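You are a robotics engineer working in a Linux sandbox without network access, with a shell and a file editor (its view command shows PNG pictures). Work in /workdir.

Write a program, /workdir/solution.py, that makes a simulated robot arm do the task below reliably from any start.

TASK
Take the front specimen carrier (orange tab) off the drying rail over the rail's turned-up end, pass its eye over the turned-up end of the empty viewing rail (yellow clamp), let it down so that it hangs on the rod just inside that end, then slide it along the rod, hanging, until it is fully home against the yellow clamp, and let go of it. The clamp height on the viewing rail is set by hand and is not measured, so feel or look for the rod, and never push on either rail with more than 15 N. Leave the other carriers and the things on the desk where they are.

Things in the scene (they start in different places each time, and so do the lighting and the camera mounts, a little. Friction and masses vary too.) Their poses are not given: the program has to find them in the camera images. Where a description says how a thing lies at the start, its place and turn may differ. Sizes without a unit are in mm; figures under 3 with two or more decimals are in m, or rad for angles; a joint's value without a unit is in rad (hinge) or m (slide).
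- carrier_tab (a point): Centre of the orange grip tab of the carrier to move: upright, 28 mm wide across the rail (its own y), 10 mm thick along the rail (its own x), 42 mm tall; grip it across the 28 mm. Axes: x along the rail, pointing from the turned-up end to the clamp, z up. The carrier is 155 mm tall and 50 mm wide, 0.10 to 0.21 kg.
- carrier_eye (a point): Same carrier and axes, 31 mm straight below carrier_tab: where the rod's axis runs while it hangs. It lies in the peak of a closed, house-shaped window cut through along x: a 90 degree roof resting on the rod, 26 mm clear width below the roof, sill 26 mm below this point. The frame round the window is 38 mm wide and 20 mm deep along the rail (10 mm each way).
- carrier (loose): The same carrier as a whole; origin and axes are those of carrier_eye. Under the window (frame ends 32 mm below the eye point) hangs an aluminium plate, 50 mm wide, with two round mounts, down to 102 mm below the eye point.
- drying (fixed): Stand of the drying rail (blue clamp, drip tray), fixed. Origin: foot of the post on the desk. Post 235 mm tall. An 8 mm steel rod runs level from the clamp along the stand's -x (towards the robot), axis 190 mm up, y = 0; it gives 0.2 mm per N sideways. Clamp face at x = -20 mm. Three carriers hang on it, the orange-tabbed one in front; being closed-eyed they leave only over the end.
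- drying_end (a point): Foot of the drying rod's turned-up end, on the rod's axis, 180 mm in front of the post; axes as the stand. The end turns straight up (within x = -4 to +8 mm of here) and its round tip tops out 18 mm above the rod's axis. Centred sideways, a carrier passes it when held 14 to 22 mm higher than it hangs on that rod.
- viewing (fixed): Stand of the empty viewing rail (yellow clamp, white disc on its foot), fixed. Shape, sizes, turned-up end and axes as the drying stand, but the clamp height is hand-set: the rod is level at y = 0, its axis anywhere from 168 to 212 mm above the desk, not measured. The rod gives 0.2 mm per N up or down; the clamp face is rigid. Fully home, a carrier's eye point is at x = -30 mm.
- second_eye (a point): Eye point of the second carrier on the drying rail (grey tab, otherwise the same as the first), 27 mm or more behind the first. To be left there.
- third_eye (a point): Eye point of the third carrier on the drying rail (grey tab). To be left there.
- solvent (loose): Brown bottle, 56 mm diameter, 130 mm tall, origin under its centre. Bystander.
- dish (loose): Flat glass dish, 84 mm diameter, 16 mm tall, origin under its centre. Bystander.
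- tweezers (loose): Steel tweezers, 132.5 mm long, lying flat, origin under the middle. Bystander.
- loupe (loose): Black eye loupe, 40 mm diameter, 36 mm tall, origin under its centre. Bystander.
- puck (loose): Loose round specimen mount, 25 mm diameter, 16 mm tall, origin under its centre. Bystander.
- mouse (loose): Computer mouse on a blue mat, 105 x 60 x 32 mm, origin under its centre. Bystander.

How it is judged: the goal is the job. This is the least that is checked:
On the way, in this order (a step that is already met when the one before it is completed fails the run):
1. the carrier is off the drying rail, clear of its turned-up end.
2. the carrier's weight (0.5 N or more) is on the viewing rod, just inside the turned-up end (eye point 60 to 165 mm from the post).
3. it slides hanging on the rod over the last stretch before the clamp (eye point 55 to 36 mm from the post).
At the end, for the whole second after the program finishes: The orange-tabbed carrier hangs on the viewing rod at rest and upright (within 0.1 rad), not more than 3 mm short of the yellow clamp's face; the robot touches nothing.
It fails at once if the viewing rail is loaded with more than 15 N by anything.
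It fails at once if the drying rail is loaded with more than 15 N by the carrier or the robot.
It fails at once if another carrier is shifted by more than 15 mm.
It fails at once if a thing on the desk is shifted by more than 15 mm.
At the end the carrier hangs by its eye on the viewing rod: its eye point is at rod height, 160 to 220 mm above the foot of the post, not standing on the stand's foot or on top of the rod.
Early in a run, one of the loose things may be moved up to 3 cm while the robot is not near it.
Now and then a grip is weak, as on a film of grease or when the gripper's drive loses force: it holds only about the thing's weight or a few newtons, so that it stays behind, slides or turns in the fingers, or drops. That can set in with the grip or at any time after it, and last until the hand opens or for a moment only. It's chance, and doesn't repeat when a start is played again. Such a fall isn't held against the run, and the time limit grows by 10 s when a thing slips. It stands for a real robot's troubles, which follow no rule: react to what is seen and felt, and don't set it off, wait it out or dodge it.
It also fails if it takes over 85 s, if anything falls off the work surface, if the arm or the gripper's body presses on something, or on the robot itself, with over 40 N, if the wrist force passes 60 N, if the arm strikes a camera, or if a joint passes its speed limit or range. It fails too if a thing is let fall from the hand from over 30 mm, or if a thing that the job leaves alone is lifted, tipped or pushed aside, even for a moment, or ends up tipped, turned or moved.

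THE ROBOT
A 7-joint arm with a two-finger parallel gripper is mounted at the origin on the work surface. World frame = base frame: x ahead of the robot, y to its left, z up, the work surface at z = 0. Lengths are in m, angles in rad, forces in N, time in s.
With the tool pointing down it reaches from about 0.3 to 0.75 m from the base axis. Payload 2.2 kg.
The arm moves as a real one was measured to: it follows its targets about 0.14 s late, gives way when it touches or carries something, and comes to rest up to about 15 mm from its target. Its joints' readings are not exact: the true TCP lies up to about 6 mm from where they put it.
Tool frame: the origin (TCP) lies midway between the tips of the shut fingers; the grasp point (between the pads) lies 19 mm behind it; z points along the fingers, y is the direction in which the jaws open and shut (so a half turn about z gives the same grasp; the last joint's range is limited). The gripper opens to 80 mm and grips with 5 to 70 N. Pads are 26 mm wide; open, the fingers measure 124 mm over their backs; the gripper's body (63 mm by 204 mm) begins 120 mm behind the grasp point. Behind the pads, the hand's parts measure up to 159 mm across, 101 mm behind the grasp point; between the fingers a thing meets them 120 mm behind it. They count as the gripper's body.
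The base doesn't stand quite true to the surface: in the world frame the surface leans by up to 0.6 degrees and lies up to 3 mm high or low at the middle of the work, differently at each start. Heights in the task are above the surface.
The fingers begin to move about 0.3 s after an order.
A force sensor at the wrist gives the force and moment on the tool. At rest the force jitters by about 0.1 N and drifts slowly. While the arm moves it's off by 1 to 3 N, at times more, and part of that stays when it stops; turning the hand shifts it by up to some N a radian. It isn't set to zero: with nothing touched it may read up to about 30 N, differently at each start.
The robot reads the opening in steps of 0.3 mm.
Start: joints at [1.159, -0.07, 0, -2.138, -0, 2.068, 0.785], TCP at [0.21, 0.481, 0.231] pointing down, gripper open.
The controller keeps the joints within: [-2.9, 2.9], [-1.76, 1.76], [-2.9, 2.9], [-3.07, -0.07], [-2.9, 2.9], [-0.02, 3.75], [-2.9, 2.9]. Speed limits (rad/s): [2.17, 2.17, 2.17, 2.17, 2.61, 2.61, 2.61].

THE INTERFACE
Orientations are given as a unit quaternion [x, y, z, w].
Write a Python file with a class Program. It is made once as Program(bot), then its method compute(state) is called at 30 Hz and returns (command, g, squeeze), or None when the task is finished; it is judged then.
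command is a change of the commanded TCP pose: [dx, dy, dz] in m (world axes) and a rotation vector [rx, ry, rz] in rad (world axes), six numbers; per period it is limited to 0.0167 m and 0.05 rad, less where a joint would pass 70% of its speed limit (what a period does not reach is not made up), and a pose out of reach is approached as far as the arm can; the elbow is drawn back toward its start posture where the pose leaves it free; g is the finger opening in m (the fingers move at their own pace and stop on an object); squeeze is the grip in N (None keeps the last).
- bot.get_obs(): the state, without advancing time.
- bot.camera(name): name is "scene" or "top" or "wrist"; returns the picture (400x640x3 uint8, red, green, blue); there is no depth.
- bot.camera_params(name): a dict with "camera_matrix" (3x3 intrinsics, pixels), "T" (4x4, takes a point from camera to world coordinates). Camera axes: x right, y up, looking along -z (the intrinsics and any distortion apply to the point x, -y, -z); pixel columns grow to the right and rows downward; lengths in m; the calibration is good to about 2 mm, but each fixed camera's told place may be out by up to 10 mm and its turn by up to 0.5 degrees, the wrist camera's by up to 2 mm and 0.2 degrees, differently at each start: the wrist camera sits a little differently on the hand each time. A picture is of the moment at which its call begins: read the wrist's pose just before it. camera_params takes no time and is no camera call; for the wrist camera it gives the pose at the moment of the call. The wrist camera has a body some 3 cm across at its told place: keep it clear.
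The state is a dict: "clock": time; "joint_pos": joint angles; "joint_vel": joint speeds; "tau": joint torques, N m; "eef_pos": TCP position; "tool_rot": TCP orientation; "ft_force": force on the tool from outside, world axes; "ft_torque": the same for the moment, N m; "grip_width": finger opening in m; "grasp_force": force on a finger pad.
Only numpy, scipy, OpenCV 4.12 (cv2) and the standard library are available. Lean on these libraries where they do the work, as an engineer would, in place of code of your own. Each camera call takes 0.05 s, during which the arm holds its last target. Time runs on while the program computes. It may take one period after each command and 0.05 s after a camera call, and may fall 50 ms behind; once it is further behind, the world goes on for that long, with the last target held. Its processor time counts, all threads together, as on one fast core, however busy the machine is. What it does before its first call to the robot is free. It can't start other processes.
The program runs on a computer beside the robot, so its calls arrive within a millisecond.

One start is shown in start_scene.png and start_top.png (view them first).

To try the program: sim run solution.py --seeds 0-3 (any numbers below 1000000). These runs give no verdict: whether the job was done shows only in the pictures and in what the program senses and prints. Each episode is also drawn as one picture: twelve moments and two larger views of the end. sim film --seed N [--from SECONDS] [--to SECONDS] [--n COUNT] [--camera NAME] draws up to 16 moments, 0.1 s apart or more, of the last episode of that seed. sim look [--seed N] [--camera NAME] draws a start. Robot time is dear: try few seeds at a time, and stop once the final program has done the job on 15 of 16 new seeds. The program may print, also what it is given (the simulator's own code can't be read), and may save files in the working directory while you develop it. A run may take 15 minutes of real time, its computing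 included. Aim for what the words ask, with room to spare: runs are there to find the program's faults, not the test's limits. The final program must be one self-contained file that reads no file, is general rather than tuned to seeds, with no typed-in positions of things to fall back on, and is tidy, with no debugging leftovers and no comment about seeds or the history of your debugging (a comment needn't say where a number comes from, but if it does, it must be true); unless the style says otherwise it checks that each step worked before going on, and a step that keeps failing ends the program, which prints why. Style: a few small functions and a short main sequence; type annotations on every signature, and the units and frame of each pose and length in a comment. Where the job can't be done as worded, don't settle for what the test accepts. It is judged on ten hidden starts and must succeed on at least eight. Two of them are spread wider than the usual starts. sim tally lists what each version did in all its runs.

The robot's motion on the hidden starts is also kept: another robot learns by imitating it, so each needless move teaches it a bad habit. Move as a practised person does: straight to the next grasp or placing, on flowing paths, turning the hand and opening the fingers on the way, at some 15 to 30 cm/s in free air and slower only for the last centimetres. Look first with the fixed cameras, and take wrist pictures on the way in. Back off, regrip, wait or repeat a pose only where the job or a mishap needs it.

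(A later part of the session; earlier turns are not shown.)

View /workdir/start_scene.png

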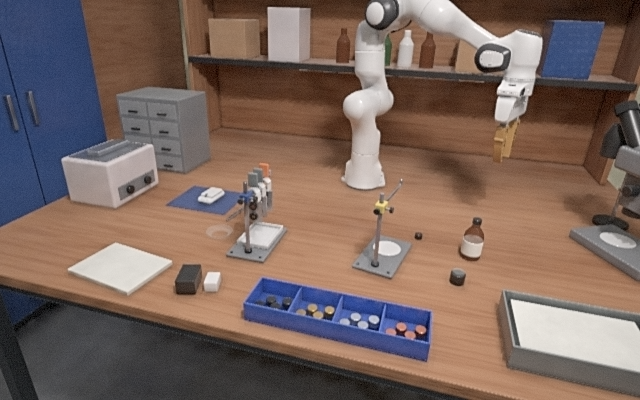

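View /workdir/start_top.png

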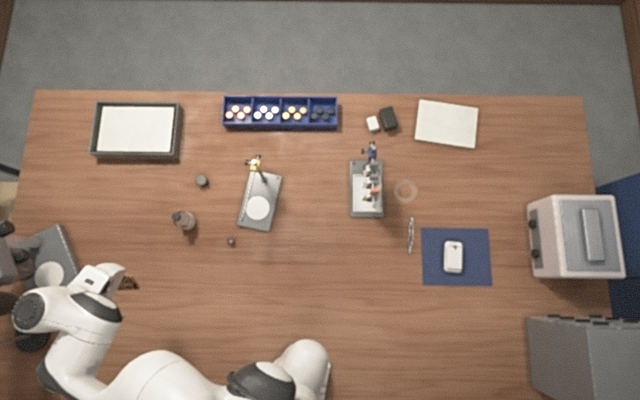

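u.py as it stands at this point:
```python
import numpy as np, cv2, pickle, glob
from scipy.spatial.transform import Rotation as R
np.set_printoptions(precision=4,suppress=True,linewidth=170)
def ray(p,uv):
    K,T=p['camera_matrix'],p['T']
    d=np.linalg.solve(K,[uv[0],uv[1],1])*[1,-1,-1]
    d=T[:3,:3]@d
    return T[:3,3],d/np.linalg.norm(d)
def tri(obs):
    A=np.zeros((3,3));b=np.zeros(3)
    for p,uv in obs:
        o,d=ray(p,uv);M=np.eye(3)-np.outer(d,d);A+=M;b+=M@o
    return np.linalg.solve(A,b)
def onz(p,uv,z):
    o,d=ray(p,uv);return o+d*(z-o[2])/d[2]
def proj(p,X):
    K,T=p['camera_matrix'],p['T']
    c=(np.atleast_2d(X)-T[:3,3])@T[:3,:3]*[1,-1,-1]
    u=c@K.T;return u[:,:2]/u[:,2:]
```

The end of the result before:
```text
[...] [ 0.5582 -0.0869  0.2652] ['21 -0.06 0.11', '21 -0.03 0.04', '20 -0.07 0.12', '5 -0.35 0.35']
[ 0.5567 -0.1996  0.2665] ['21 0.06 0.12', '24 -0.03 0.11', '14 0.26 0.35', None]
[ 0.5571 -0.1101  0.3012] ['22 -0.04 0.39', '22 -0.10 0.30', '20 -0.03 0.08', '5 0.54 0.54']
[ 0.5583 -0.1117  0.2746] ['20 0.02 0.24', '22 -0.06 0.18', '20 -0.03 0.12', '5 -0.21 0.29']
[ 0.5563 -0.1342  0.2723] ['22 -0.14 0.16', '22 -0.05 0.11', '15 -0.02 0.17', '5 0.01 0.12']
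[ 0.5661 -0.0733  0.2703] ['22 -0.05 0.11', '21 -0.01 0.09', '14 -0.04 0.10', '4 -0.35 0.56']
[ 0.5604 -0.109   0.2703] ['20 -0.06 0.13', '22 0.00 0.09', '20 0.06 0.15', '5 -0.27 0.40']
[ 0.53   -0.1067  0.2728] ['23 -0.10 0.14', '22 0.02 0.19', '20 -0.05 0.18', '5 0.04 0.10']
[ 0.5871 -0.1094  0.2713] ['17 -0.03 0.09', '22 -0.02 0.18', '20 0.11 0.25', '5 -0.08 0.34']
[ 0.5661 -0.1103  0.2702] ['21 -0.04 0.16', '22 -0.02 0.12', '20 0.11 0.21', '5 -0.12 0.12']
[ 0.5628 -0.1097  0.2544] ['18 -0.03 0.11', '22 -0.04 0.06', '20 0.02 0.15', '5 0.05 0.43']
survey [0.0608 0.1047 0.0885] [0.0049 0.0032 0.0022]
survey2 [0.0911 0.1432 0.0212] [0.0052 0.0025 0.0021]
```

```bash
cd /workdir; cat > solution.py <<'E'
"""Move the orange-tabbed carrier from the drying rail to the viewing rail.

Units: m, rad, N, s. Frames:
  world    the robot's base frame, as the joint readings give it
  stand    origin at the foot of the post, x from the turned-up end to the clamp, z up
  carrier  origin at the eye point, axes as the stand it hangs on
  tool     origin at the TCP, z along the fingers, y along the jaws' travel
"""
from __future__ import annotations

from collections import deque
from dataclasses import dataclass
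from typing import Any, Callable, Generator

import cv2
import numpy as np
from scipy.interpolate import BPoly
from scipy.spatial.transform import Rotation

Array = np.ndarray
Order = tuple[Array, float, float]
Steps = Generator[Order, None, Any]

# Stand, in m in the stand frame.
FOOT_X, FOOT_Y, FOOT_Z = (-0.180, 0.030), 0.060, 0.0075   # foot plate's rounded outline
DISC_X, DISC_Z, DISC_R = -0.105, 0.013, 0.042
END_X, TIP_RISE, ROD_R = -0.180, 0.014, 0.0039            # TIP_RISE: tip's centre over the rod's axis
ROD_Z, HOME_X = 0.190, -0.030
# Carrier, in m in the carrier frame.
TAB_X, TAB_Y, TAB_TOP = 0.005, 0.014, 0.052
PASS_RISE = 0.0185                                        # eye over the rod's axis to pass the end
GRIP = np.array([-0.001, 0.0, 0.014])                     # TCP
HAND_DOWN = Rotation.from_euler("x", np.pi)               # tool axes in the carrier frame
OPEN, SQUEEZE = 0.056, 40.0                               # m, N

FOOT, DISC, STEEL, TAB = range(4)                         # kinds of edge
X, Y, Z, ROLL, PITCH, YAW, HEIGHT, TAB_AT = range(8)      # entries of a rail's state


class Failure(Exception):
    """A step that could not be done; the text says why."""


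# ---------------------------------------------------------------- seeing

@dataclass
class View:
    """A picture (RGB, NaN where the hand hides the scene) and its camera."""
    image: Array
    matrix: Array   # intrinsics, px
    pose: Array     # 4x4, camera to world, m

    def project(self, points: Array) -> Array:
        """World points (..., 3) in m to pixels (..., 2)."""
        rays = (points - self.pose[:3, 3]) @ self.pose[:3, :3] * [1, -1, -1] @ self.matrix.T
        return rays[..., :2] / np.maximum(rays[..., 2:], 1e-3)

    def colours(self, pixels: Array) -> Array:
        """RGB at pixels (n, ..., 2); NaN outside the picture."""
        grid = pixels.reshape(len(pixels), -1, 2).astype(np.float32)
        rgb = cv2.remap(self.image, grid, None, cv2.INTER_LINEAR, borderValue=(np.nan,) * 3)
        return rgb.reshape(*pixels.shape[:-1], 3)


def tint(rgb: Array, weights: tuple[float, float, float]) -> Array:
    """A colour contrast that does not depend on brightness."""
    return rgb @ np.array(weights, np.float32) / (rgb.sum(-1) + 24)


def stand_axes(q: Array) -> Rotation:
    """Stand axes in the world for rail states q (..., 8)."""
    return Rotation.from_euler("xyz", q[..., ROLL:YAW + 1])


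def to_world(q: Array, points: Any) -> Array:
    """Points (..., 3) of the stand frame in the world frame, m."""
    return np.asarray(points) @ stand_axes(q).as_matrix().T + q[:3]


def to_stand(q: Array, points: Array) -> Array:
    """World points (..., 3) in the stand frame, m."""
    return (points - q[:3]) @ stand_axes(q).as_matrix()


def find_stands(top: View) -> tuple[Array, Array]:
    """Rough states of the drying and the viewing rail: grey foot plates under a blue or a yellow clamp."""
    cell = 0.004                                          # m per pixel of the desk map
    xs, ys = np.arange(0.2, 0.95, cell), np.arange(-0.6, 0.6, cell)
    desk = np.stack(np.meshgrid(xs, ys, FOOT_Z, indexing="ij"), -1)[:, :, 0]
    warmth = np.nan_to_num(tint(top.colours(top.project(desk)), (1, 0, -1)), nan=1.0)
    grey = np.clip(1.3 - 1.6 * np.abs(warmth) / np.median(warmth), 0, 1).astype(np.float32)
    u, v = np.meshgrid(*[np.arange(-36, 37) * cell] * 2, indexing="ij")
    yaws, scores = np.arange(-0.8, 0.81, 0.04), []
    for yaw in yaws:
        outside = np.maximum(np.abs(u * np.cos(yaw) + v * np.sin(yaw)) - np.ptp(FOOT_X) / 2,
                             np.abs(v * np.cos(yaw) - u * np.sin(yaw)) - FOOT_Y)
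        plate, rim = outside < 0, (outside >= 0) & (outside < 0.02)
        scores.append(cv2.filter2D(grey, -1, plate / plate.sum() - rim / rim.sum()))
    score, best_yaw = np.max(scores, 0), yaws[np.argmax(scores, 0)]
    states, blue, yellow = [], [], []
    clamp = np.stack(np.meshgrid(*[np.linspace(-0.02, 0.02, 11)] * 2, ROD_Z), -1).reshape(-1, 1, 3)
    for i, j in np.argwhere((score == cv2.dilate(score, np.ones((25, 25)))) & (score > 0.3)):
        q = np.array([xs[i], ys[j], 0, 0, 0, best_yaw[i, j], ROD_Z, 0])
        q[:3] = to_world(q, [-np.mean(FOOT_X), 0, 0])
        rgb = np.nan_to_num(top.colours(top.project(to_world(q, clamp))))
        states.append(q)
        blue.append(score[i, j] * np.percentile(tint(rgb, (-1, 0, 1)), 85))
        yellow.append(score[i, j] * np.percentile(np.minimum(tint(rgb, (-1, 2, -1)), tint(rgb, (0, 1, -1))), 85))
    DBG(np.round(blue,3), np.round(yellow,3))
    if not states or max(blue) < 0.01 or max(yellow) < 0.01 or np.argmax(blue) == np.argmax(yellow):
        raise Failure("the top camera does not show both stands")
    return states[np.argmax(blue)], states[np.argmax(yellow)]


def find_tab(view: View, q: Array) -> float:
    """The orange tab's x on the drying rail, m in the stand frame."""
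    xs = np.arange(END_X + 0.01, HOME_X, 0.001)
    tops = np.stack(np.meshgrid(xs, np.linspace(-0.02, 0.02, 21), ROD_Z + TAB_TOP - 0.008, indexing="ij"), -1)[:, :, 0]
    rgb = view.colours(view.project(to_world(q, tops)))
    orange = cv2.blur(np.nan_to_num(tint(rgb, (1, -1, 0))), (11, 9)).max(1)
    return xs[np.argmax(orange)]
def DBG(*a): print(*a)
E
cat > t1.py <<'E'
from u import *
import solution as S, time
r=[]
for f in sorted(glob.glob('d/p*.pkl')):
    d=pickle.load(open(f,'rb'));p,im=d['top'];v=S.View(im.astype(np.float32),p['camera_matrix'],p['T'])
    t=time.process_time();a,b=S.find_stands(v);x=S.find_tab(v,a);print(f,a[[0,1,5]],b[[0,1,5]],x,time.process_time()-t)
    o=cv2.resize(im,None,fx=2,fy=2,interpolation=cv2.INTER_CUBIC)
    for q,c in((a,(0,0,255)),(b,(255,255,0))):
        P=v.project(S.to_world(q,[(-.18,-.06,.01),(.03,-.06,.01),(.03,.06,.01),(-.18,.06,.01)]))
        cv2.polylines(o,[(P*2+1).astype(np.int32)],True,c)
    cv2.circle(o,tuple((v.project(S.to_world(a,[x,0,.235]))*2+1).astype(int)),2,(0,255,0),-1)
    r.append(o[260:500,400:880])
cv2.imwrite('a.png',np.vstack([np.hstack(r[i:i+4]) for i in range(0,16,4)])[...,::-1])
E
python3 t1.py
```

View /workdir/a.png

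```text
[ 0.036  0.069 -0.107 -0.011 -0.006 -0.009 -0.006] [-0.017 -0.019  0.051  0.009  0.005  0.008  0.006]
d/p00_0.pkl [ 0.6535  0.1451 -0.2   ] [ 0.6628 -0.078   0.08  ] -0.11699999999999994 0.1254784739999999
[ 0.037  0.056 -0.089 -0.014 -0.012] [-0.018 -0.024  0.059  0.006  0.006]
d/p01_0.pkl [ 0.654  -0.1921  0.16  ] [ 0.6669  0.157  -0.04  ] -0.15099999999999997 0.12102590699999993
[ 0.042  0.036 -0.124 -0.009 -0.007 -0.006] [-0.016 -0.019  0.014  0.003  0.003  0.002]
d/p02_1340.pkl [ 0.443 -0.532  0.   ] [ 0.6295 -0.2149 -0.2   ] -0.16999999999999998 0.11004085699999999
[ 0.037  0.065 -0.1   -0.012 -0.011] [-0.011 -0.022  0.051  0.002  0.002]
d/p03_1344.pkl [0.5745 0.217  0.12  ] [ 0.5789 -0.115  -0.04  ] -0.13599999999999995 0.10780874800000007
[ 0.039  0.045 -0.071 -0.008 -0.005 -0.007] [-0.012 -0.021  0.017  0.009  0.006  0.009]
d/p04_1342.pkl [ 0.695 -0.116  0.   ] [ 0.6945  0.155  -0.12  ] -0.15299999999999997 0.10915072500000012
[-0.065 -0.101  0.048 -0.013 -0.012] [-0.016  0.038 -0.023  0.005  0.004]
d/p05_1345.pkl [ 0.666   0.0681 -0.16  ] [ 0.6425 -0.237  -0.12  ] -0.13599999999999995 0.10489113900000002
[ 0.032  0.03   0.001 -0.087 -0.013 -0.008 -0.012] [-0.012 -0.012 -0.017  0.02   0.007  0.004  0.005]
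d/p06_1872.pkl [ 0.435 -0.532  0.   ] [ 0.6028 -0.046  -0.08  ] -0.16999999999999998 0.10779356699999987
[ 0.043  0.047 -0.098 -0.011 -0.006 -0.009] [-0.013 -0.018  0.041  0.008  0.005  0.008]
d/p07_1876.pkl [0.6425 0.193  0.12  ] [ 0.6749 -0.163  -0.04  ] -0.13999999999999996 0.10779331700000006
[ 0.038 -0.049  0.041 -0.069 -0.011 -0.005 -0.007 -0.005] [-0.015 -0.012 -0.021  0.017 -0.003 -0.001 -0.001 -0.001]
d/p08_1875.pkl [ 0.6265 -0.189  -0.12  ] [0.6465 0.105  0.12  ] -0.14499999999999996 0.10782769700000006
[-0.068  0.031 -0.117 -0.021 -0.011 -0.016 -0.011] [-0.014 -0.018  0.032  0.007  0.004  0.006  0.005]
d/p09_1881.pkl [ 0.6225 -0.031   0.12  ] [0.634  0.1879 0.16  ] -0.13799999999999996 0.10471663900000006
[ 0.034  0.041 -0.099  0.035 -0.014 -0.009] [-0.026 -0.016  0.045 -0.028  0.004  0.005]
d/p10_2360.pkl [ 0.431 -0.504  0.   ] [ 0.6385 -0.267   0.12  ] -0.16999999999999998 0.10708211800000011
[ 0.026 -0.081  0.035 -0.01  -0.006 -0.008] [-0.006  0.037 -0.017  0.005  0.003  0.004]
d/p11_2458.pkl [ 0.5945 -0.101  -0.12  ] [ 0.586   0.2681 -0.16  ] -0.13399999999999995 0.10763601699999992
[ 0.038  0.032 -0.112 -0.014 -0.013] [-0.013 -0.018  0.034 -0.    -0.   ]
d/p12_2455.pkl [ 0.423 -0.524  0.   ] [0.6468 0.054  0.08  ] -0.16999999999999998 0.10710662799999993
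[ 0.038 -0.089  0.035 -0.013 -0.009 -0.006] [-0.016  0.025 -0.015 -0.003 -0.002 -0.002]
d/p13_2461.pkl [ 0.443 -0.508  0.   ] [ 0.6309 -0.139  -0.04  ] -0.16999999999999998 0.11088241500000029
[ 0.031  0.034 -0.093 -0.015 -0.008] [-0.012 -0.009  0.018  0.     0.   ]
d/p14_2891.pkl [ 0.6105 -0.211   0.12  ] [0.6228 0.058  0.08  ] -0.13799999999999996 0.11189379300000013
[ 0.029 -0.09   0.025 -0.009 -0.008 -0.005] [-0.015  0.031 -0.017  0.004  0.003  0.003]
d/p15_2902.pkl [ 0.435 -0.508  0.   ] [ 0.6468 -0.094  -0.08  ] -0.16999999999999998 0.11220434500000032
```

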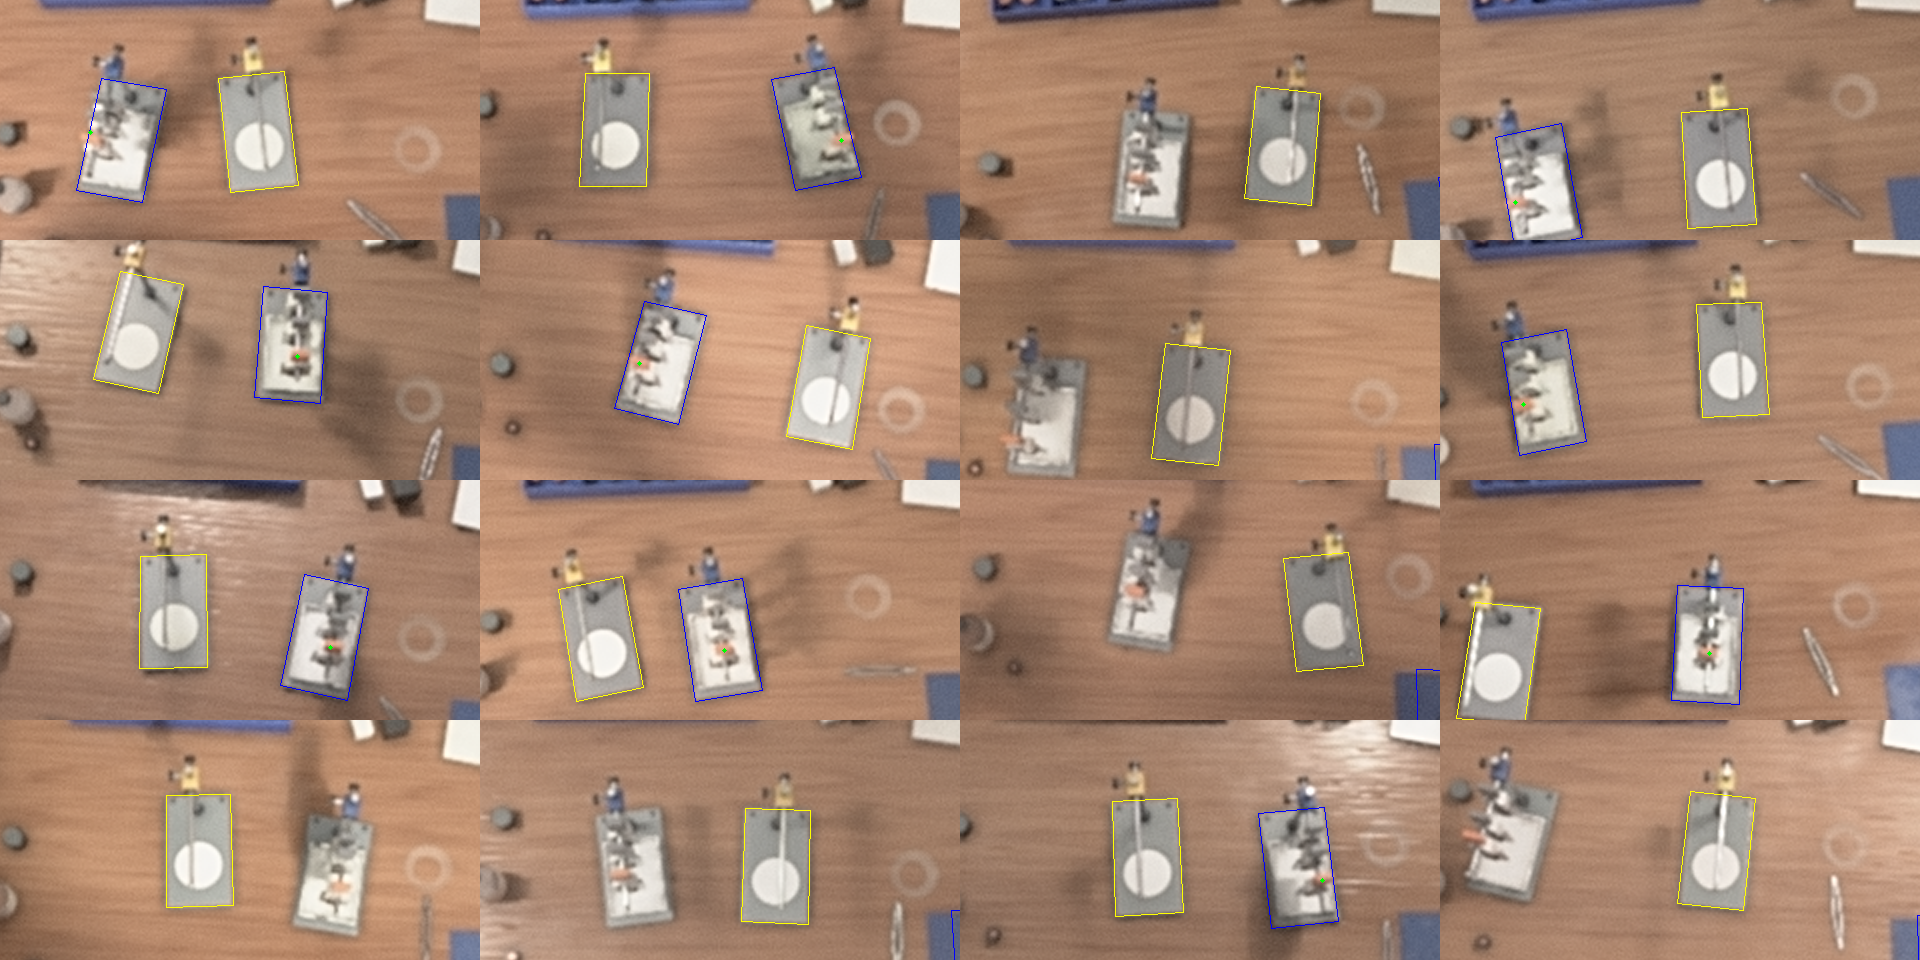

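```bash
cd /workdir; python3 - <<'E'
s=open('solution.py').read()
s=s.replace("""    grey = np.clip(1.3 - 1.6 * np.abs(warmth) / np.median(warmth), 0, 1).astype(np.float32)
""","""    warmth /= np.median(warmth)                           # bare wood is about 1, grey about 0
    grey, wood = np.clip(1.3 - 1.6 * np.abs(warmth), 0, 1), np.clip(1.6 * warmth - 0.3, 0, 1)
""").replace("cv2.filter2D(grey, -1, plate / plate.sum() - rim / rim.sum())","cv2.filter2D(grey, -1, plate / plate.sum()) * cv2.filter2D(wood, -1, rim / rim.sum())").replace("score > 0.3","score > 0.45").replace("        states.append(q)\n","        states.append(q); DBG('  ',q[:2],score[i,j].round(2),end='')\n").replace("def DBG(*a): print(*a)","def DBG(*a,**k): print(*a,**k)").replace(", 85)",", 92)")
open('solution.py','w').write(s)
E
python3 t1.py
```

```text
   [0.6535 0.1451] 0.8   [ 0.6628 -0.078 ] 0.91   [0.903 0.536] 0.58   [ 0.918  -0.4759] 0.51[ 0.083 -0.099 -0.012 -0.01 ] [-0.016  0.06   0.009  0.009]
d/p00_0.pkl [ 0.6535  0.1451 -0.2   ] [ 0.6628 -0.078   0.08  ] -0.11699999999999994 0.227020184
   [ 0.654  -0.1921] 0.79   [0.6669 0.157 ] 0.9   [0.883 0.552] 0.58   [ 0.9025 -0.457 ] 0.59[ 0.071 -0.082 -0.014 -0.013] [-0.021  0.067  0.007  0.006]
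d/p01_0.pkl [ 0.654  -0.1921  0.16  ] [ 0.6669  0.157  -0.04  ] -0.15099999999999997 0.1908625129999999
   [0.61   0.0281] 0.81   [ 0.6295 -0.2149] 0.91   [0.907 0.544] 0.58   [ 0.9628 -0.474 ] 0.49[ 0.059 -0.105 -0.01  -0.008] [-0.017  0.016  0.004  0.003]
d/p02_1340.pkl [ 0.61    0.0281 -0.16  ] [ 0.6295 -0.2149 -0.2   ] -0.13799999999999996 0.189461624
   [0.5745 0.217 ] 0.82   [ 0.5789 -0.115 ] 0.9   [0.895 0.532] 0.6   [ 0.9065 -0.477 ] 0.57[ 0.082 -0.073 -0.013 -0.012] [-0.02   0.057  0.002  0.002]
d/p03_1344.pkl [0.5745 0.217  0.12  ] [ 0.5789 -0.115  -0.04  ] -0.13599999999999995 0.18528505699999998
   [ 0.695 -0.116] 0.78   [0.6945 0.155 ] 0.9   [0.895 0.536] 0.49   [ 0.9145 -0.481 ] 0.51[ 0.067 -0.056 -0.009 -0.008] [-0.02   0.022  0.01   0.01 ]
d/p04_1342.pkl [ 0.695 -0.116  0.   ] [ 0.6945  0.155  -0.12  ] -0.15299999999999997 0.18541317899999998
   [ 0.6425 -0.237 ] 0.9   [0.666  0.0681] 0.8   [0.891 0.532] 0.62   [ 0.9025 -0.477 ] 0.6[-0.097  0.069 -0.013 -0.013] [ 0.043 -0.022  0.006  0.005]
d/p05_1345.pkl [ 0.666   0.0681 -0.16  ] [ 0.6425 -0.237  -0.12  ] -0.13599999999999995 0.19484274000000013
   [0.5749 0.213 ] 0.78   [ 0.6028 -0.046 ] 0.87   [0.887 0.532] 0.56   [ 0.9105 -0.477 ] 0.52[ 0.015 -0.061 -0.014 -0.014] [-0.016  0.025  0.008  0.007]
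d/p06_1872.pkl [ 0.5749  0.213  -0.04  ] [ 0.6028 -0.046  -0.08  ] -0.14499999999999996 0.19060057299999977
   [0.6425 0.193 ] 0.77   [ 0.6749 -0.163 ] 0.9   [0.895 0.524] 0.59   [ 0.9105 -0.481 ] 0.54[ 0.057 -0.086 -0.012 -0.01 ] [-0.016  0.049  0.009  0.009]
d/p07_1876.pkl [0.6425 0.193  0.12  ] [ 0.6749 -0.163  -0.04  ] -0.13999999999999996 0.18825118500000038
   [ 0.6265 -0.189 ] 0.81   [0.6465 0.105 ] 0.86   [0.895 0.544] 0.62   [ 0.9145 -0.473 ] 0.51[ 0.06  -0.055 -0.011 -0.008] [-0.016  0.024 -0.002 -0.001]
d/p08_1875.pkl [ 0.6265 -0.189  -0.12  ] [0.6465 0.105  0.12  ] -0.14499999999999996 0.19257948199999975
   [ 0.6225 -0.031 ] 0.79   [0.634  0.1879] 0.91   [0.903 0.54 ] 0.61   [ 0.9588 -0.47  ] 0.5[ 0.059 -0.105 -0.022 -0.017] [-0.013  0.042  0.008  0.007]
d/p09_1881.pkl [ 0.6225 -0.031   0.12  ] [0.634  0.1879 0.16  ] -0.13799999999999996 0.19391311999999994
   [ 0.6385 -0.267 ] 0.88   [0.67   0.0281] 0.79   [0.895 0.54 ] 0.57   [ 0.9065 -0.473 ] 0.52[-0.089  0.054 -0.014 -0.01 ] [ 0.053 -0.023  0.005  0.006]
d/p10_2360.pkl [ 0.67    0.0281 -0.16  ] [ 0.6385 -0.267   0.12  ] -0.12599999999999995 0.18211398999999995
   [0.586  0.2681] 0.89   [ 0.5945 -0.101 ] 0.82   [0.899 0.536] 0.62   [ 0.914  -0.4719] 0.53[-0.064  0.059 -0.011 -0.009] [ 0.043 -0.013  0.006  0.005]
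d/p11_2458.pkl [ 0.5945 -0.101  -0.12  ] [ 0.586   0.2681 -0.16  ] -0.13399999999999995 0.18282676900000006
   [ 0.6145 -0.205 ] 0.82   [0.6468 0.054 ] 0.9   [0.875 0.528] 0.58   [ 0.906  -0.4759] 0.59[ 0.05  -0.099 -0.015 -0.014] [-0.015  0.041  0.    -0.   ]
d/p12_2455.pkl [ 0.6145 -0.205  -0.12  ] [0.6468 0.054  0.08  ] -0.14299999999999996 0.18100420099999992
   [0.6265 0.129 ] 0.79   [ 0.6309 -0.139 ] 0.91   [0.9029 0.545 ] 0.6   [ 0.9628 -0.47  ] 0.49[ 0.044 -0.074 -0.014 -0.01 ] [-0.006  0.029 -0.003 -0.002]
d/p13_2461.pkl [0.6265 0.129  0.12  ] [ 0.6309 -0.139  -0.04  ] -0.12899999999999995 0.1828660499999999
   [ 0.6105 -0.211 ] 0.78   [0.6228 0.058 ] 0.91   [0.887 0.544] 0.63[ 0.042 -0.085 -0.015] [-0.006  0.021  0.001]
d/p14_2891.pkl [ 0.6105 -0.211   0.12  ] [0.6228 0.058  0.08  ] -0.13799999999999996 0.18892217499999964
   [ 0.6468 -0.094 ] 0.89   [0.6535 0.2691] 0.75   [0.891 0.54 ] 0.61   [ 0.9105 -0.465 ] 0.55[-0.07   0.038 -0.009 -0.009] [ 0.037 -0.014  0.004  0.004]
d/p15_2902.pkl [ 0.6535  0.2691 -0.2   ] [ 0.6468 -0.094  -0.08  ] -0.12999999999999995 0.18433008799999984
```

```bash
cd /workdir; python3 - <<'E'
s=open('solution.py').read()
a=s.index("    states, blue, yellow = [], [], []"); b=s.index("def find_tab")
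s=s[:a]+'''    peaks = np.argwhere((score == cv2.dilate(score, np.ones((35, 35)))) & (score > 0.45))
    if len(peaks) < 2:
        raise Failure("the top camera does not show both stands")
    clamp = np.stack(np.meshgrid(*[np.linspace(-0.02, 0.02, 11)] * 2, ROD_Z), -1)
    states, blue = [], []
    for i, j in sorted(peaks, key=lambda peak: -score[tuple(peak)])[:2]:
        q = np.array([xs[i], ys[j], 0, 0, 0, best_yaw[i, j], ROD_Z, 0])
        q[:3] = to_world(q, [-np.mean(FOOT_X), 0, 0])
        states.append(q)
        blue.append(np.percentile(tint(top.colours(top.project(to_world(q, clamp))), (-1, 0, 1)), 90))
    return states[np.argmax(blue)], states[np.argmin(blue)]


'''+s[b:]
s=s.replace("np.arange(0.2, 0.95, cell), np.arange(-0.6, 0.6, cell)","np.arange(0.2, 0.8, cell), np.arange(-0.55, 0.55, cell)")
s=s[:s.index("def DBG")]+'''

def pieces(points: Array) -> Array:
    """A polyline (n, 3) as its straight pieces (n - 1, 2, 3)."""
    return np.stack([points[:-1], points[1:]], 1)


def stand_outline(q: Array, camera: Array, loaded: bool) -> tuple[Array, Array]:
    """Edge pieces (n, 2, 3), anticlockwise as seen from camera, and their kinds; stand frame, m."""
    parts = []
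    corners = np.array([[FOOT_X[0], -FOOT_Y], [FOOT_X[1], -FOOT_Y], [FOOT_X[1], FOOT_Y], [FOOT_X[0], FOOT_Y]])
    for a, b, count in zip(corners, np.roll(corners, -1, 0), (9, 6, 9, 6)):
        flank_seen = (camera[:2] - a) @ [b[1] - a[1], a[0] - b[0]] > 0
        z = 0.001 if flank_seen else FOOT_Z
        parts.append((pieces(np.linspace([*a, z], [*b, z], 4 * count)[2::4]), FOOT))
    side = np.cross([1, 0, 0], camera - [0, 0, q[HEIGHT]])
    side *= ROD_R / np.linalg.norm(side)
    last = q[TAB_AT] - 0.012 if loaded else HOME_X
    axis = np.linspace([END_X + 0.008, 0, q[HEIGHT]], [last, 0, q[HEIGHT]], 4 if loaded else 11)
    parts += [(pieces(axis + side), STEEL), (pieces(axis - side)[:, ::-1], STEEL)]
    tip = np.array([END_X, 0, q[HEIGHT] + TIP_RISE])
    across = np.cross([0, 0, 1], camera - tip)
    arc_axes = np.array([across, np.cross(camera - tip, across)])
    arc_axes *= ROD_R / np.linalg.norm(arc_axes, axis=1, keepdims=True)
    turn = np.linspace(0, np.pi, 6)
    parts.append((pieces(tip + np.c_[np.cos(turn), np.sin(turn)] @ arc_axes), STEEL))
    if loaded:
        eye = np.array([q[TAB_AT], 0, q[HEIGHT]])
        parts.append((tab_outline(camera - eye) + eye, TAB))
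    else:
        turn = np.linspace(0, 2 * np.pi, 25)
        parts.append((pieces(np.c_[np.cos(turn), np.sin(turn), 0 * turn] * DISC_R + [DISC_X, 0, DISC_Z]), DISC))
    return np.vstack([part for part, _ in parts]), np.concatenate([[kind] * len(part) for part, kind in parts])


def tab_outline(camera: Array) -> Array:
    """Pieces (n, 2, 3) of the tab's top that stand out against the background; carrier frame, m."""
    x, y, z = TAB_X - 0.0003, TAB_Y - 0.0003, TAB_TOP - 0.0005
    sides = [((-x, y - 0.002), (-x, 0.002 - y), 6, camera[0] > -0.01), ((x, 0.002 - y), (x, y - 0.002), 6, camera[0] < 0.01),
             ((0.001 - x, -y), (x - 0.001, -y), 3, camera[1] > -0.02), ((x - 0.001, y), (0.001 - x, y), 3, camera[1] < 0.02)]
    return np.vstack([pieces(np.linspace([*a, z], [*b, z], count)) for a, b, count, seen in sides if seen])


def edge_strength(view: View, ends: Array, kinds: Array, offsets: Array) -> tuple[Array, Array]:
    """How like its kind of edge each piece (n, 2, 2 px) looks at outward offsets (px); and its normal."""
    along = ends[:, 1] - ends[:, 0]
    normals = along[:, ::-1] * [-1, 1] / np.linalg.norm(along, axis=1, keepdims=True)
    spots = ends[:, None, 0] + np.linspace(0.1, 0.9, 6)[:, None] * along[:, None]
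    padded = np.r_[offsets[:2] - 1, offsets, offsets[-2:] + 1]
    rgb = view.colours(spots[:, None] + padded[:, None, None] * normals[:, None, None]).mean(2)
    light, warmth = np.log(rgb.sum(-1) + 24), tint(rgb, (1, 0, -1))
    lighter, warmer = light[:, 4:] - light[:, :-4], 4 * (warmth[:, 4:] - warmth[:, :-4])
    return np.choose(kinds[:, None], [warmer, -lighter, warmer + 0.7 * np.maximum(lighter, 0), -warmer]), normals


def fit_edges(view: View, model: Callable[[Array], Array], kinds: Array, prior: Array, cov: Array,
              sweep: tuple[int, ...]) -> tuple[Array, Array, int]:
    """Kalman update of a state from the edges that model(state) puts in the world (n, 2, 3 m).

    The entries in sweep are first searched one by one over their whole uncertainty.
    Returns the state, its covariance and the number of edge pieces that agree with it.
    """
    state, centres = prior.copy(), view.project(model(prior)).mean(1)
    slopes = np.stack([view.project(model(prior + step)).mean(1) - centres for step in np.eye(len(prior)) * 1e-4], -1) / 1e-4
    offsets, rows = np.arange(-40, 40.1, 0.5), np.arange(len(kinds))
    for entry in sweep:
        strength, normals = edge_strength(view, view.project(model(state)), kinds, offsets)
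        strength = cv2.GaussianBlur(np.nan_to_num(strength).clip(0, 0.5), (0, 0), 2.0, sigmaY=0.01)
        spread = np.sqrt(cov[entry, entry]) + 0.001
        shifts = np.linspace(-3, 3, 121)
        moved = np.outer(shifts * spread, (slopes[..., entry] * normals).sum(1))
        total = strength[rows, np.rint(2 * moved + 80).astype(int).clip(0, 160)].sum(1)
        state[entry] += spread * shifts[np.argmax(total - 0.1 * shifts ** 2)]
    for reach in (5, 3, 2):                               # px
        offsets = np.arange(-reach, reach + 0.1, 0.5)
        strength, normals = edge_strength(view, view.project(model(state)), kinds, offsets)
        strength = np.nan_to_num(strength + 0 * strength.sum(1, keepdims=True))
        peak = strength.argmax(1)
        found = (strength[rows, peak] > 0.12) & (peak > 0) & (peak < len(offsets) - 1)
        near = strength.clip(0) ** 4 * (np.abs(offsets - offsets[peak, None]) <= 1)
        misses = (near @ offsets)[found] / near.sum(1)[found]
        jacobian = np.einsum("nij,ni->nj", slopes, normals)[found]
        change = np.zeros_like(state)
        for _ in range(4):
            weights = 1 / (1 + ((misses - jacobian @ change) / (0.25 * reach)) ** 2) / 0.7 ** 2
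            information = np.linalg.inv(cov) + jacobian.T * weights @ jacobian
            change = np.linalg.solve(information, jacobian.T * weights @ misses + np.linalg.solve(cov, prior - state))
        state += change
    return state, np.linalg.inv(information), int((np.abs(misses - jacobian @ change) < 1).sum())


class Rail:
    """Running estimate of a stand: foot of the post (world, m), roll, pitch and yaw (rad),
    the rod's height and the orange tab's x (stand frame, m)."""

    def __init__(self, q: Array, loaded: bool) -> None:
        self.q, self.loaded, self.sightings = q, loaded, 0
        self.cov = np.diag([0.01, 0.01, 0.004, 0.007, 0.007, 0.03, 0.0003 if loaded else 0.011, 0.007]) ** 2
        self.eased = q.copy()                             # follows q without jumps; the hand steers by it

    def at(self, x: float, rise: float = 0.0) -> Array:
        """World point (m) at x along the rod and rise above its axis."""
        return to_world(self.eased, [x, 0, self.eased[HEIGHT] + rise])

    def observe(self, view: View) -> None:
        """Refine the estimate if enough of the stand is in the wrist picture."""
        camera = to_stand(self.q, view.pose[:3, 3])
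        outline, kinds = stand_outline(self.q, camera, self.loaded)
        shown = np.isfinite(view.colours(view.project(to_world(self.q, outline)))).all((1, 2))
        if shown.sum() < (20 if self.sightings else 35):
            return
        follows = np.zeros((len(kinds), 1, 3, 8))         # how the rod and the tab move with the state
        follows[kinds >= STEEL, :, 2, HEIGHT] = follows[kinds == TAB, :, 0, TAB_AT] = 1
        cov = self.cov + np.diag([3e-4, 3e-4, 2e-4, 3e-4, 3e-4, 1e-3, 0, 3e-4]) ** 2
        q, cov, agreeing = fit_edges(view, lambda q: to_world(q, outline + follows @ (q - self.q)), kinds,
                                     self.q, cov, (Y, X, YAW, Y, X, TAB_AT if self.loaded else HEIGHT))
        self.last = (shown.sum(), agreeing)
        if agreeing > 0.5 * shown.sum():
            self.q, self.cov, self.sightings = q, cov, self.sightings + 1


# ---------------------------------------------------------------- moving

def unit_step(x: float) -> float:
    """A smooth step from 0 at x <= 0 to 1 at x >= 1."""
    x = min(max(x, 0.0), 1.0)
    return x * x * (3 - 2 * x)


def capped(vector: Array, length: float) -> Array:
    """The vector, shortened to length if it is longer."""
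    return vector * min(1.0, length / max(np.linalg.norm(vector), 1e-12))


class Arm:
    """Steers the TCP along paths, trimming away the arm's friction and sag. Poses: world, m."""

    def __init__(self, bot: Any) -> None:
        self.bot, self.state, self.dt = bot, bot.get_obs(), 1 / 30
        self.aim, self.aim_turn = self.position.copy(), self.turn      # where the TCP should be
        self.sent, self.sent_turn = self.aim.copy(), self.turn         # the commanded pose
        self.due = [(self.aim.copy(), self.turn)] * 2                  # the aim, lagged as the arm lags
        self.trim, self.error = np.zeros(6), np.zeros(6)               # m and rad
        self.speed, self.opening = 0.0, OPEN                           # m/s, m
        self.forces = deque([self.state["ft_force"]], maxlen=4)        # N
        self.zero = self.forces[0]

    @property
    def position(self) -> Array:
        return self.state["eef_pos"]

    @property
    def turn(self) -> Rotation:
        return Rotation.from_quat(self.state["tool_rot"])

    @property
    def force(self) -> Array:
        """Smoothed force on the tool since it was last zeroed; world axes, N."""
        return np.mean(self.forces, 0) - self.zero

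    def read(self, state: dict) -> None:
        self.dt = float(np.clip(state["clock"] - self.state["clock"], 1 / 30, 0.1))
        self.state = state
        self.forces.append(state["ft_force"])

    def order(self, held: Array = np.eye(3)) -> Order:
        """One period's order towards the aim; held projects on the directions that are held in position."""
        share, lead = 1 - np.exp(-self.dt / 0.06), (self.aim, self.aim_turn)
        due = self.due[1]
        self.error = np.r_[held @ (due[0] - self.position), (due[1] * self.turn.inv()).as_rotvec()]
        for i, (position, turn) in enumerate(self.due):
            lead = self.due[i] = (position + share * (lead[0] - position),
                                  Rotation.from_rotvec(share * (lead[1] * turn.inv()).as_rotvec()) * turn)
        self.trim += self.dt * np.r_[5.0 * capped(self.error[:3], 0.004), 3.0 * capped(self.error[3:], 0.015)]
        self.trim = np.r_[capped(self.trim[:3], 0.018), capped(self.trim[3:], 0.06)]
        push = self.trim + np.r_[0.8 * capped(self.error[:3], 0.006), 0.3 * capped(self.error[3:], 0.03)]
        step = capped(self.aim + push[:3] - self.sent, 0.016)
        twist = capped((Rotation.from_rotvec(push[3:]) * self.aim_turn * self.sent_turn.inv()).as_rotvec(), 0.045)
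        self.sent, self.sent_turn = self.sent + step, Rotation.from_rotvec(twist) * self.sent_turn
        return np.r_[step, twist], self.opening, SQUEEZE

    def travel(self, points: Callable[[], list[Array]], turn: Callable[[], Rotation],
               speed: float, end_speed: float = 0.0) -> Steps:
        """Run from the aim along the Bezier curve through points(), which may shift on the way; m/s."""
        start, start_turn, done = self.aim, self.aim_turn, 0.0
        while done < 1:
            curve = BPoly(np.array([start, *points()])[:, None], [0, 1])(np.linspace(0, 1, 60))
            run = np.r_[0, np.linalg.norm(np.diff(curve, axis=0), axis=1).cumsum()] + 1e-9
            braking = np.sqrt(end_speed ** 2 + 2 * 0.35 * run[-1] * (1 - done))
            self.speed = max(min(speed, braking, self.speed + 0.6 * self.dt), 0.01)
            done = min(1.0, done + self.speed * self.dt / run[-1])
            self.aim = np.array([np.interp(done * run[-1], run, axis) for axis in curve.T])
            self.aim_turn = Rotation.from_rotvec(unit_step(done / 0.85) * (turn() * start_turn.inv()).as_rotvec()) * start_turn
            yield self.order()

    def hold(self, until: Callable[[], bool], limit: float, held: Array = np.eye(3)) -> Steps:
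        """Stay at the aim until the condition is met, for at most limit s; returns whether it was."""
        self.speed, end = 0.0, self.state["clock"] + limit
        while not until() and self.state["clock"] < end:
            yield self.order(held)
        return until()

    def wrist_view(self) -> View:
        """A wrist picture with the fingers blanked out."""
        params, state = self.bot.camera_params("wrist"), self.bot.get_obs()
        view = View(self.bot.camera("wrist").astype(np.float32), params["camera_matrix"], params["T"])
        y = state["grip_width"] / 2
        finger = np.array([(x, y + dy, z) for x in (-0.0145, 0.0145)       # tool frame, m
                           for dy, z in ((-0.001, 0.001), (0.003, 0.001), (-0.001, -0.12), (0.04, -0.07), (0.04, -0.12))])
        for side in (-1, 1):
            corners = view.project(Rotation.from_quat(state["tool_rot"]).apply(finger * [1, side, 1]) + state["eef_pos"])
            cv2.fillConvexPoly(view.image, cv2.convexHull(corners.astype(np.int32)), (np.nan,) * 3)
        return view


# ---------------------------------------------------------------- the job

NOTHING = np.zeros((3, 3))


class Program:
    def __init__(self, bot: Any) -> None:
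        self.bot, self.arm = bot, Arm(bot)
        self.rails: list[Rail] = []
        self.watched: list[Rail] = []
        self.next_look = 0.0
        self.steps = self.main()

    def compute(self, state: dict) -> Order | None:
        self.arm.read(state)
        for rail in self.rails:
            rail.eased += (rail.q - rail.eased) * min(1.0, self.arm.dt / 0.15)
        try:
            order = next(self.steps, None)
        except Failure as failure:
            print("Stopped:", failure)
            return None
        if self.watched and state["clock"] >= self.next_look:
            self.next_look = state["clock"] + 0.24
            view = self.arm.wrist_view()
            for rail in self.watched:
                rail.observe(view)
        return order

    def main(self) -> Steps:
        params = self.bot.camera_params("top")
        top = View(self.bot.camera("top").astype(np.float32), params["camera_matrix"], params["T"])
        dry, view = find_stands(top)
        dry[TAB_AT] = find_tab(top, dry)
        dry, view = self.rails = self.watched = [Rail(dry, True), Rail(view, False)]
        arm = self.arm
        hand = lambda rail: (lambda: stand_axes(rail.eased) * HAND_DOWN)
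        tab = lambda rise: dry.at(dry.eased[TAB_AT] + GRIP[0], GRIP[2] + rise)
        start = arm.aim
        yield from arm.travel(lambda: [0.6 * start + 0.4 * tab(0.25), tab(0.17), tab(0.05)], hand(dry), 0.28, 0.07)
        yield from arm.travel(lambda: [tab(0)], hand(dry), 0.07)
        self.watched = []
        yield from arm.hold(lambda: np.linalg.norm(arm.aim - arm.position) < 0.0015, 1.0)
        arm.opening = 0.0
        self.watched = [view]
        yield from arm.hold(lambda: arm.state["grasp_force"] > 0.6 * SQUEEZE, 2.0)
        eye = stand_axes(dry.q).inv().apply(dry.at(dry.q[TAB_AT]) - arm.position)
        print('eye', eye, arm.state['grip_width'])
        on = lambda rail, x, rise: rail.at(x, rise) - stand_axes(rail.eased).apply(eye)
        x = dry.q[TAB_AT]
        yield from arm.travel(lambda: [on(dry, x, PASS_RISE), on(dry, x, PASS_RISE), on(dry, x - 0.012, PASS_RISE)], hand(dry), 0.06, 0.06)
        yield from arm.travel(lambda: [on(dry, -0.2, PASS_RISE)], hand(dry), 0.07, 0.07)
        yield from arm.travel(lambda: [on(dry, -0.27, PASS_RISE), on(view, -0.29, PASS_RISE), on(view, -0.215, PASS_RISE)], hand(view), 0.22, 0.04)
        yield from arm.travel(lambda: [on(view, -0.2, PASS_RISE)], hand(view), 0.04)
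        yield from arm.hold(lambda: False, 0.5)
        arm.zero = np.mean(arm.forces, 0)
        yield from arm.travel(lambda: [on(view, -0.152, PASS_RISE)], hand(view), 0.05)
        yield from arm.travel(lambda: [on(view, -0.152, 0.002)], hand(view), 0.05)
        axes = stand_axes(view.eased).as_matrix()
        along = np.outer(axes[:, 0], axes[:, 0])
        for i in range(60):
            if arm.force[2] > 5: break
            arm.aim = arm.aim - axes[:, 2] * 0.0003
            yield arm.order(along)
        for i in range(90):
            if arm.force @ axes[:, 0] < -7: break
            arm.aim = arm.aim + axes[:, 0] * (0.002 if to_stand(view.q, arm.aim)[0] < -0.04 else 0.0005) + axes[:, 2] * (arm.force[2] - 4) * 0.0001
            yield arm.order(along)
        yield from arm.hold(lambda: False, 0.3, NOTHING)
        arm.opening = OPEN
        yield from arm.hold(lambda: arm.state['grip_width'] > 0.045, 1.5, NOTHING)
        arm.aim = arm.position.copy(); arm.due = [(arm.aim, arm.turn)] * 2
        yield from arm.travel(lambda: [view.at(-0.035, 0.09)], hand(view), 0.15)
        yield from arm.hold(lambda: False, 0.5)
'''
open('solution.py','w').write(s)
E
cat > hook.py <<'E'

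import pickle as _pk, os as _os, time as _tm
_P=Program
class Program(_P):
    def __init__(s,bot):
        s._log=[];s._pics=[];s._t0=_tm.time()
        class B:
            get_obs=staticmethod(bot.get_obs);camera_params=staticmethod(bot.camera_params)
            def camera(_,n):
                st=bot.get_obs();p=bot.camera_params(n);im=bot.camera(n);s._pics.append(dict(name=n,st=st,p=p,im=im));return im
        _P.__init__(s,B())
    def compute(s,st):
        n=len(s._pics);t=_tm.process_time()
        try: o=_P.compute(s,st)
        except Exception:
            import traceback;traceback.print_exc();print(traceback.format_exc());o=None
        a=s.arm;g=s.steps;ph=[]
        while g is not None and getattr(g,'gi_frame',None): ph.append('%s:%d'%(g.gi_code.co_name,g.gi_frame.f_lineno));g=g.gi_yieldfrom
        s._log.append(dict(st=st,aim=a.aim.copy(),sent=a.sent.copy(),err=a.error.copy(),trim=a.trim.copy(),f=a.force.copy(),ph=' '.join(ph[:3]),q=[r.q.copy() for r in s.rails],cpu=_tm.process_time()-t,held=np.copy(getattr(s,'held',np.zeros(4)))))
        if len(s._pics)>n: s._pics[-1].update(q=[r.q.copy() for r in s.rails],sd=[np.sqrt(np.diag(r.cov)) for r in s.rails],last=[r.__dict__.pop('last',None) for r in s.rails],ph=s._log[-1]['ph'],held=s._log[-1]['held'])
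        if o is None:
            f='/workdir/r/%d.pkl'%(int(abs(s._log[0]['st']['ft_force'][0])*1e5));_pk.dump((s._log,s._pics),open(f,'wb'));print('LOG',f)
        return o
E
mkdir -p r; cat > go.sh <<'E'
cd /workdir; cat solution.py hook.py > dev.py; sim run dev.py --seeds $1
E
cat > show.py <<'E'
from u import *
import sys, solution as S
log,pics=pickle.load(open(f'r/{sys.argv[1]}.pkl','rb'));mode=sys.argv[2]
np.set_printoptions(precision=1,suppress=True,linewidth=220,formatter={'float':'{:6.1f}'.format})
t0=float(sys.argv[3]) if len(sys.argv)>3 else 0;t1=float(sys.argv[4]) if len(sys.argv)>4 else 99
k=int(sys.argv[5]) if len(sys.argv)>5 else 3
if 'p' in mode:
  for p in pics:
    if 'q' in p and t0<=p['st']['clock']<=t1: print('%.2f'%p['st']['clock'],*[f"{l} {(q*1000)} tip{S.to_world(q,[-.18,0,q[6]])*1000} |" for q,sd,l in zip(p['q'],p['sd'],p['last']) if l],p['held']*1000)
if 'l' in mode:
  for l in log[::k]:
    st=l['st']
    if not t0<=st['clock']<=t1: continue
    q=min(l['q'],key=lambda q:abs(S.to_stand(q,st['eef_pos'])[1]));A=S.stand_axes(q).inv()
    print('%5.2f'%st['clock'],(S.to_stand(q,st['eef_pos'])-[0,0,q[6]])*1000,'e',A.apply(l['err'][:3])*1000,'r',l['err'][3:]*1000,'push',A.apply(l['sent']-st['eef_pos'])*1000,'F',A.apply(l['f']),'%.1f %.0f'%(st['grip_width']*1000,st['grasp_force']),l['ph'])
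  print('cpu max',sorted(round(l['cpu'],3) for l in log)[-5:])
if 'i' in mode:
  P=[p for p in pics if p['name']=='wrist' and t0<=p['st']['clock']<=t1];P=[P[i] for i in np.linspace(0,len(P)-1,12).round().astype(int)];r=[]
  for p in P:
    v=S.View(None,p['p']['camera_matrix'],p['p']['T']);o=p['im'].copy()
    for q,ld in zip(p['q'],(True,False)):
      seg,_=S.stand_outline(q,S.to_stand(q,v.pose[:3,3]),ld)
      cv2.polylines(o,list((v.project(S.to_world(q,seg))*16).astype(np.int32)),False,(0,255,0),1,cv2.LINE_AA,4)
    cv2.putText(o,'%.2f'%p['st']['clock'],(5,20),0,.7,(255,255,255),2);r.append(o)
  cv2.imwrite('a.png',np.vstack([np.hstack(r[i:i+3]) for i in range(0,12,3)])[...,::-1])
E
sh go.sh 0
```

```text
seed 0: ran (17.77 s, 0.15 s of it while the program computed)
  peaks (forces smoothed over 0.04 s; joint_speed as a share of its limit): {'wrist_N': 11.31, 'joint_speed': 0.32}
  printed:
    eye [ 0.0006646 -0.0008923 -0.0132357] 0.025560000000000003
    LOG /workdir/r/234671.pkl
seed 0 drawn, picture: /workdir/pics/film_19_0.png
1 run
```

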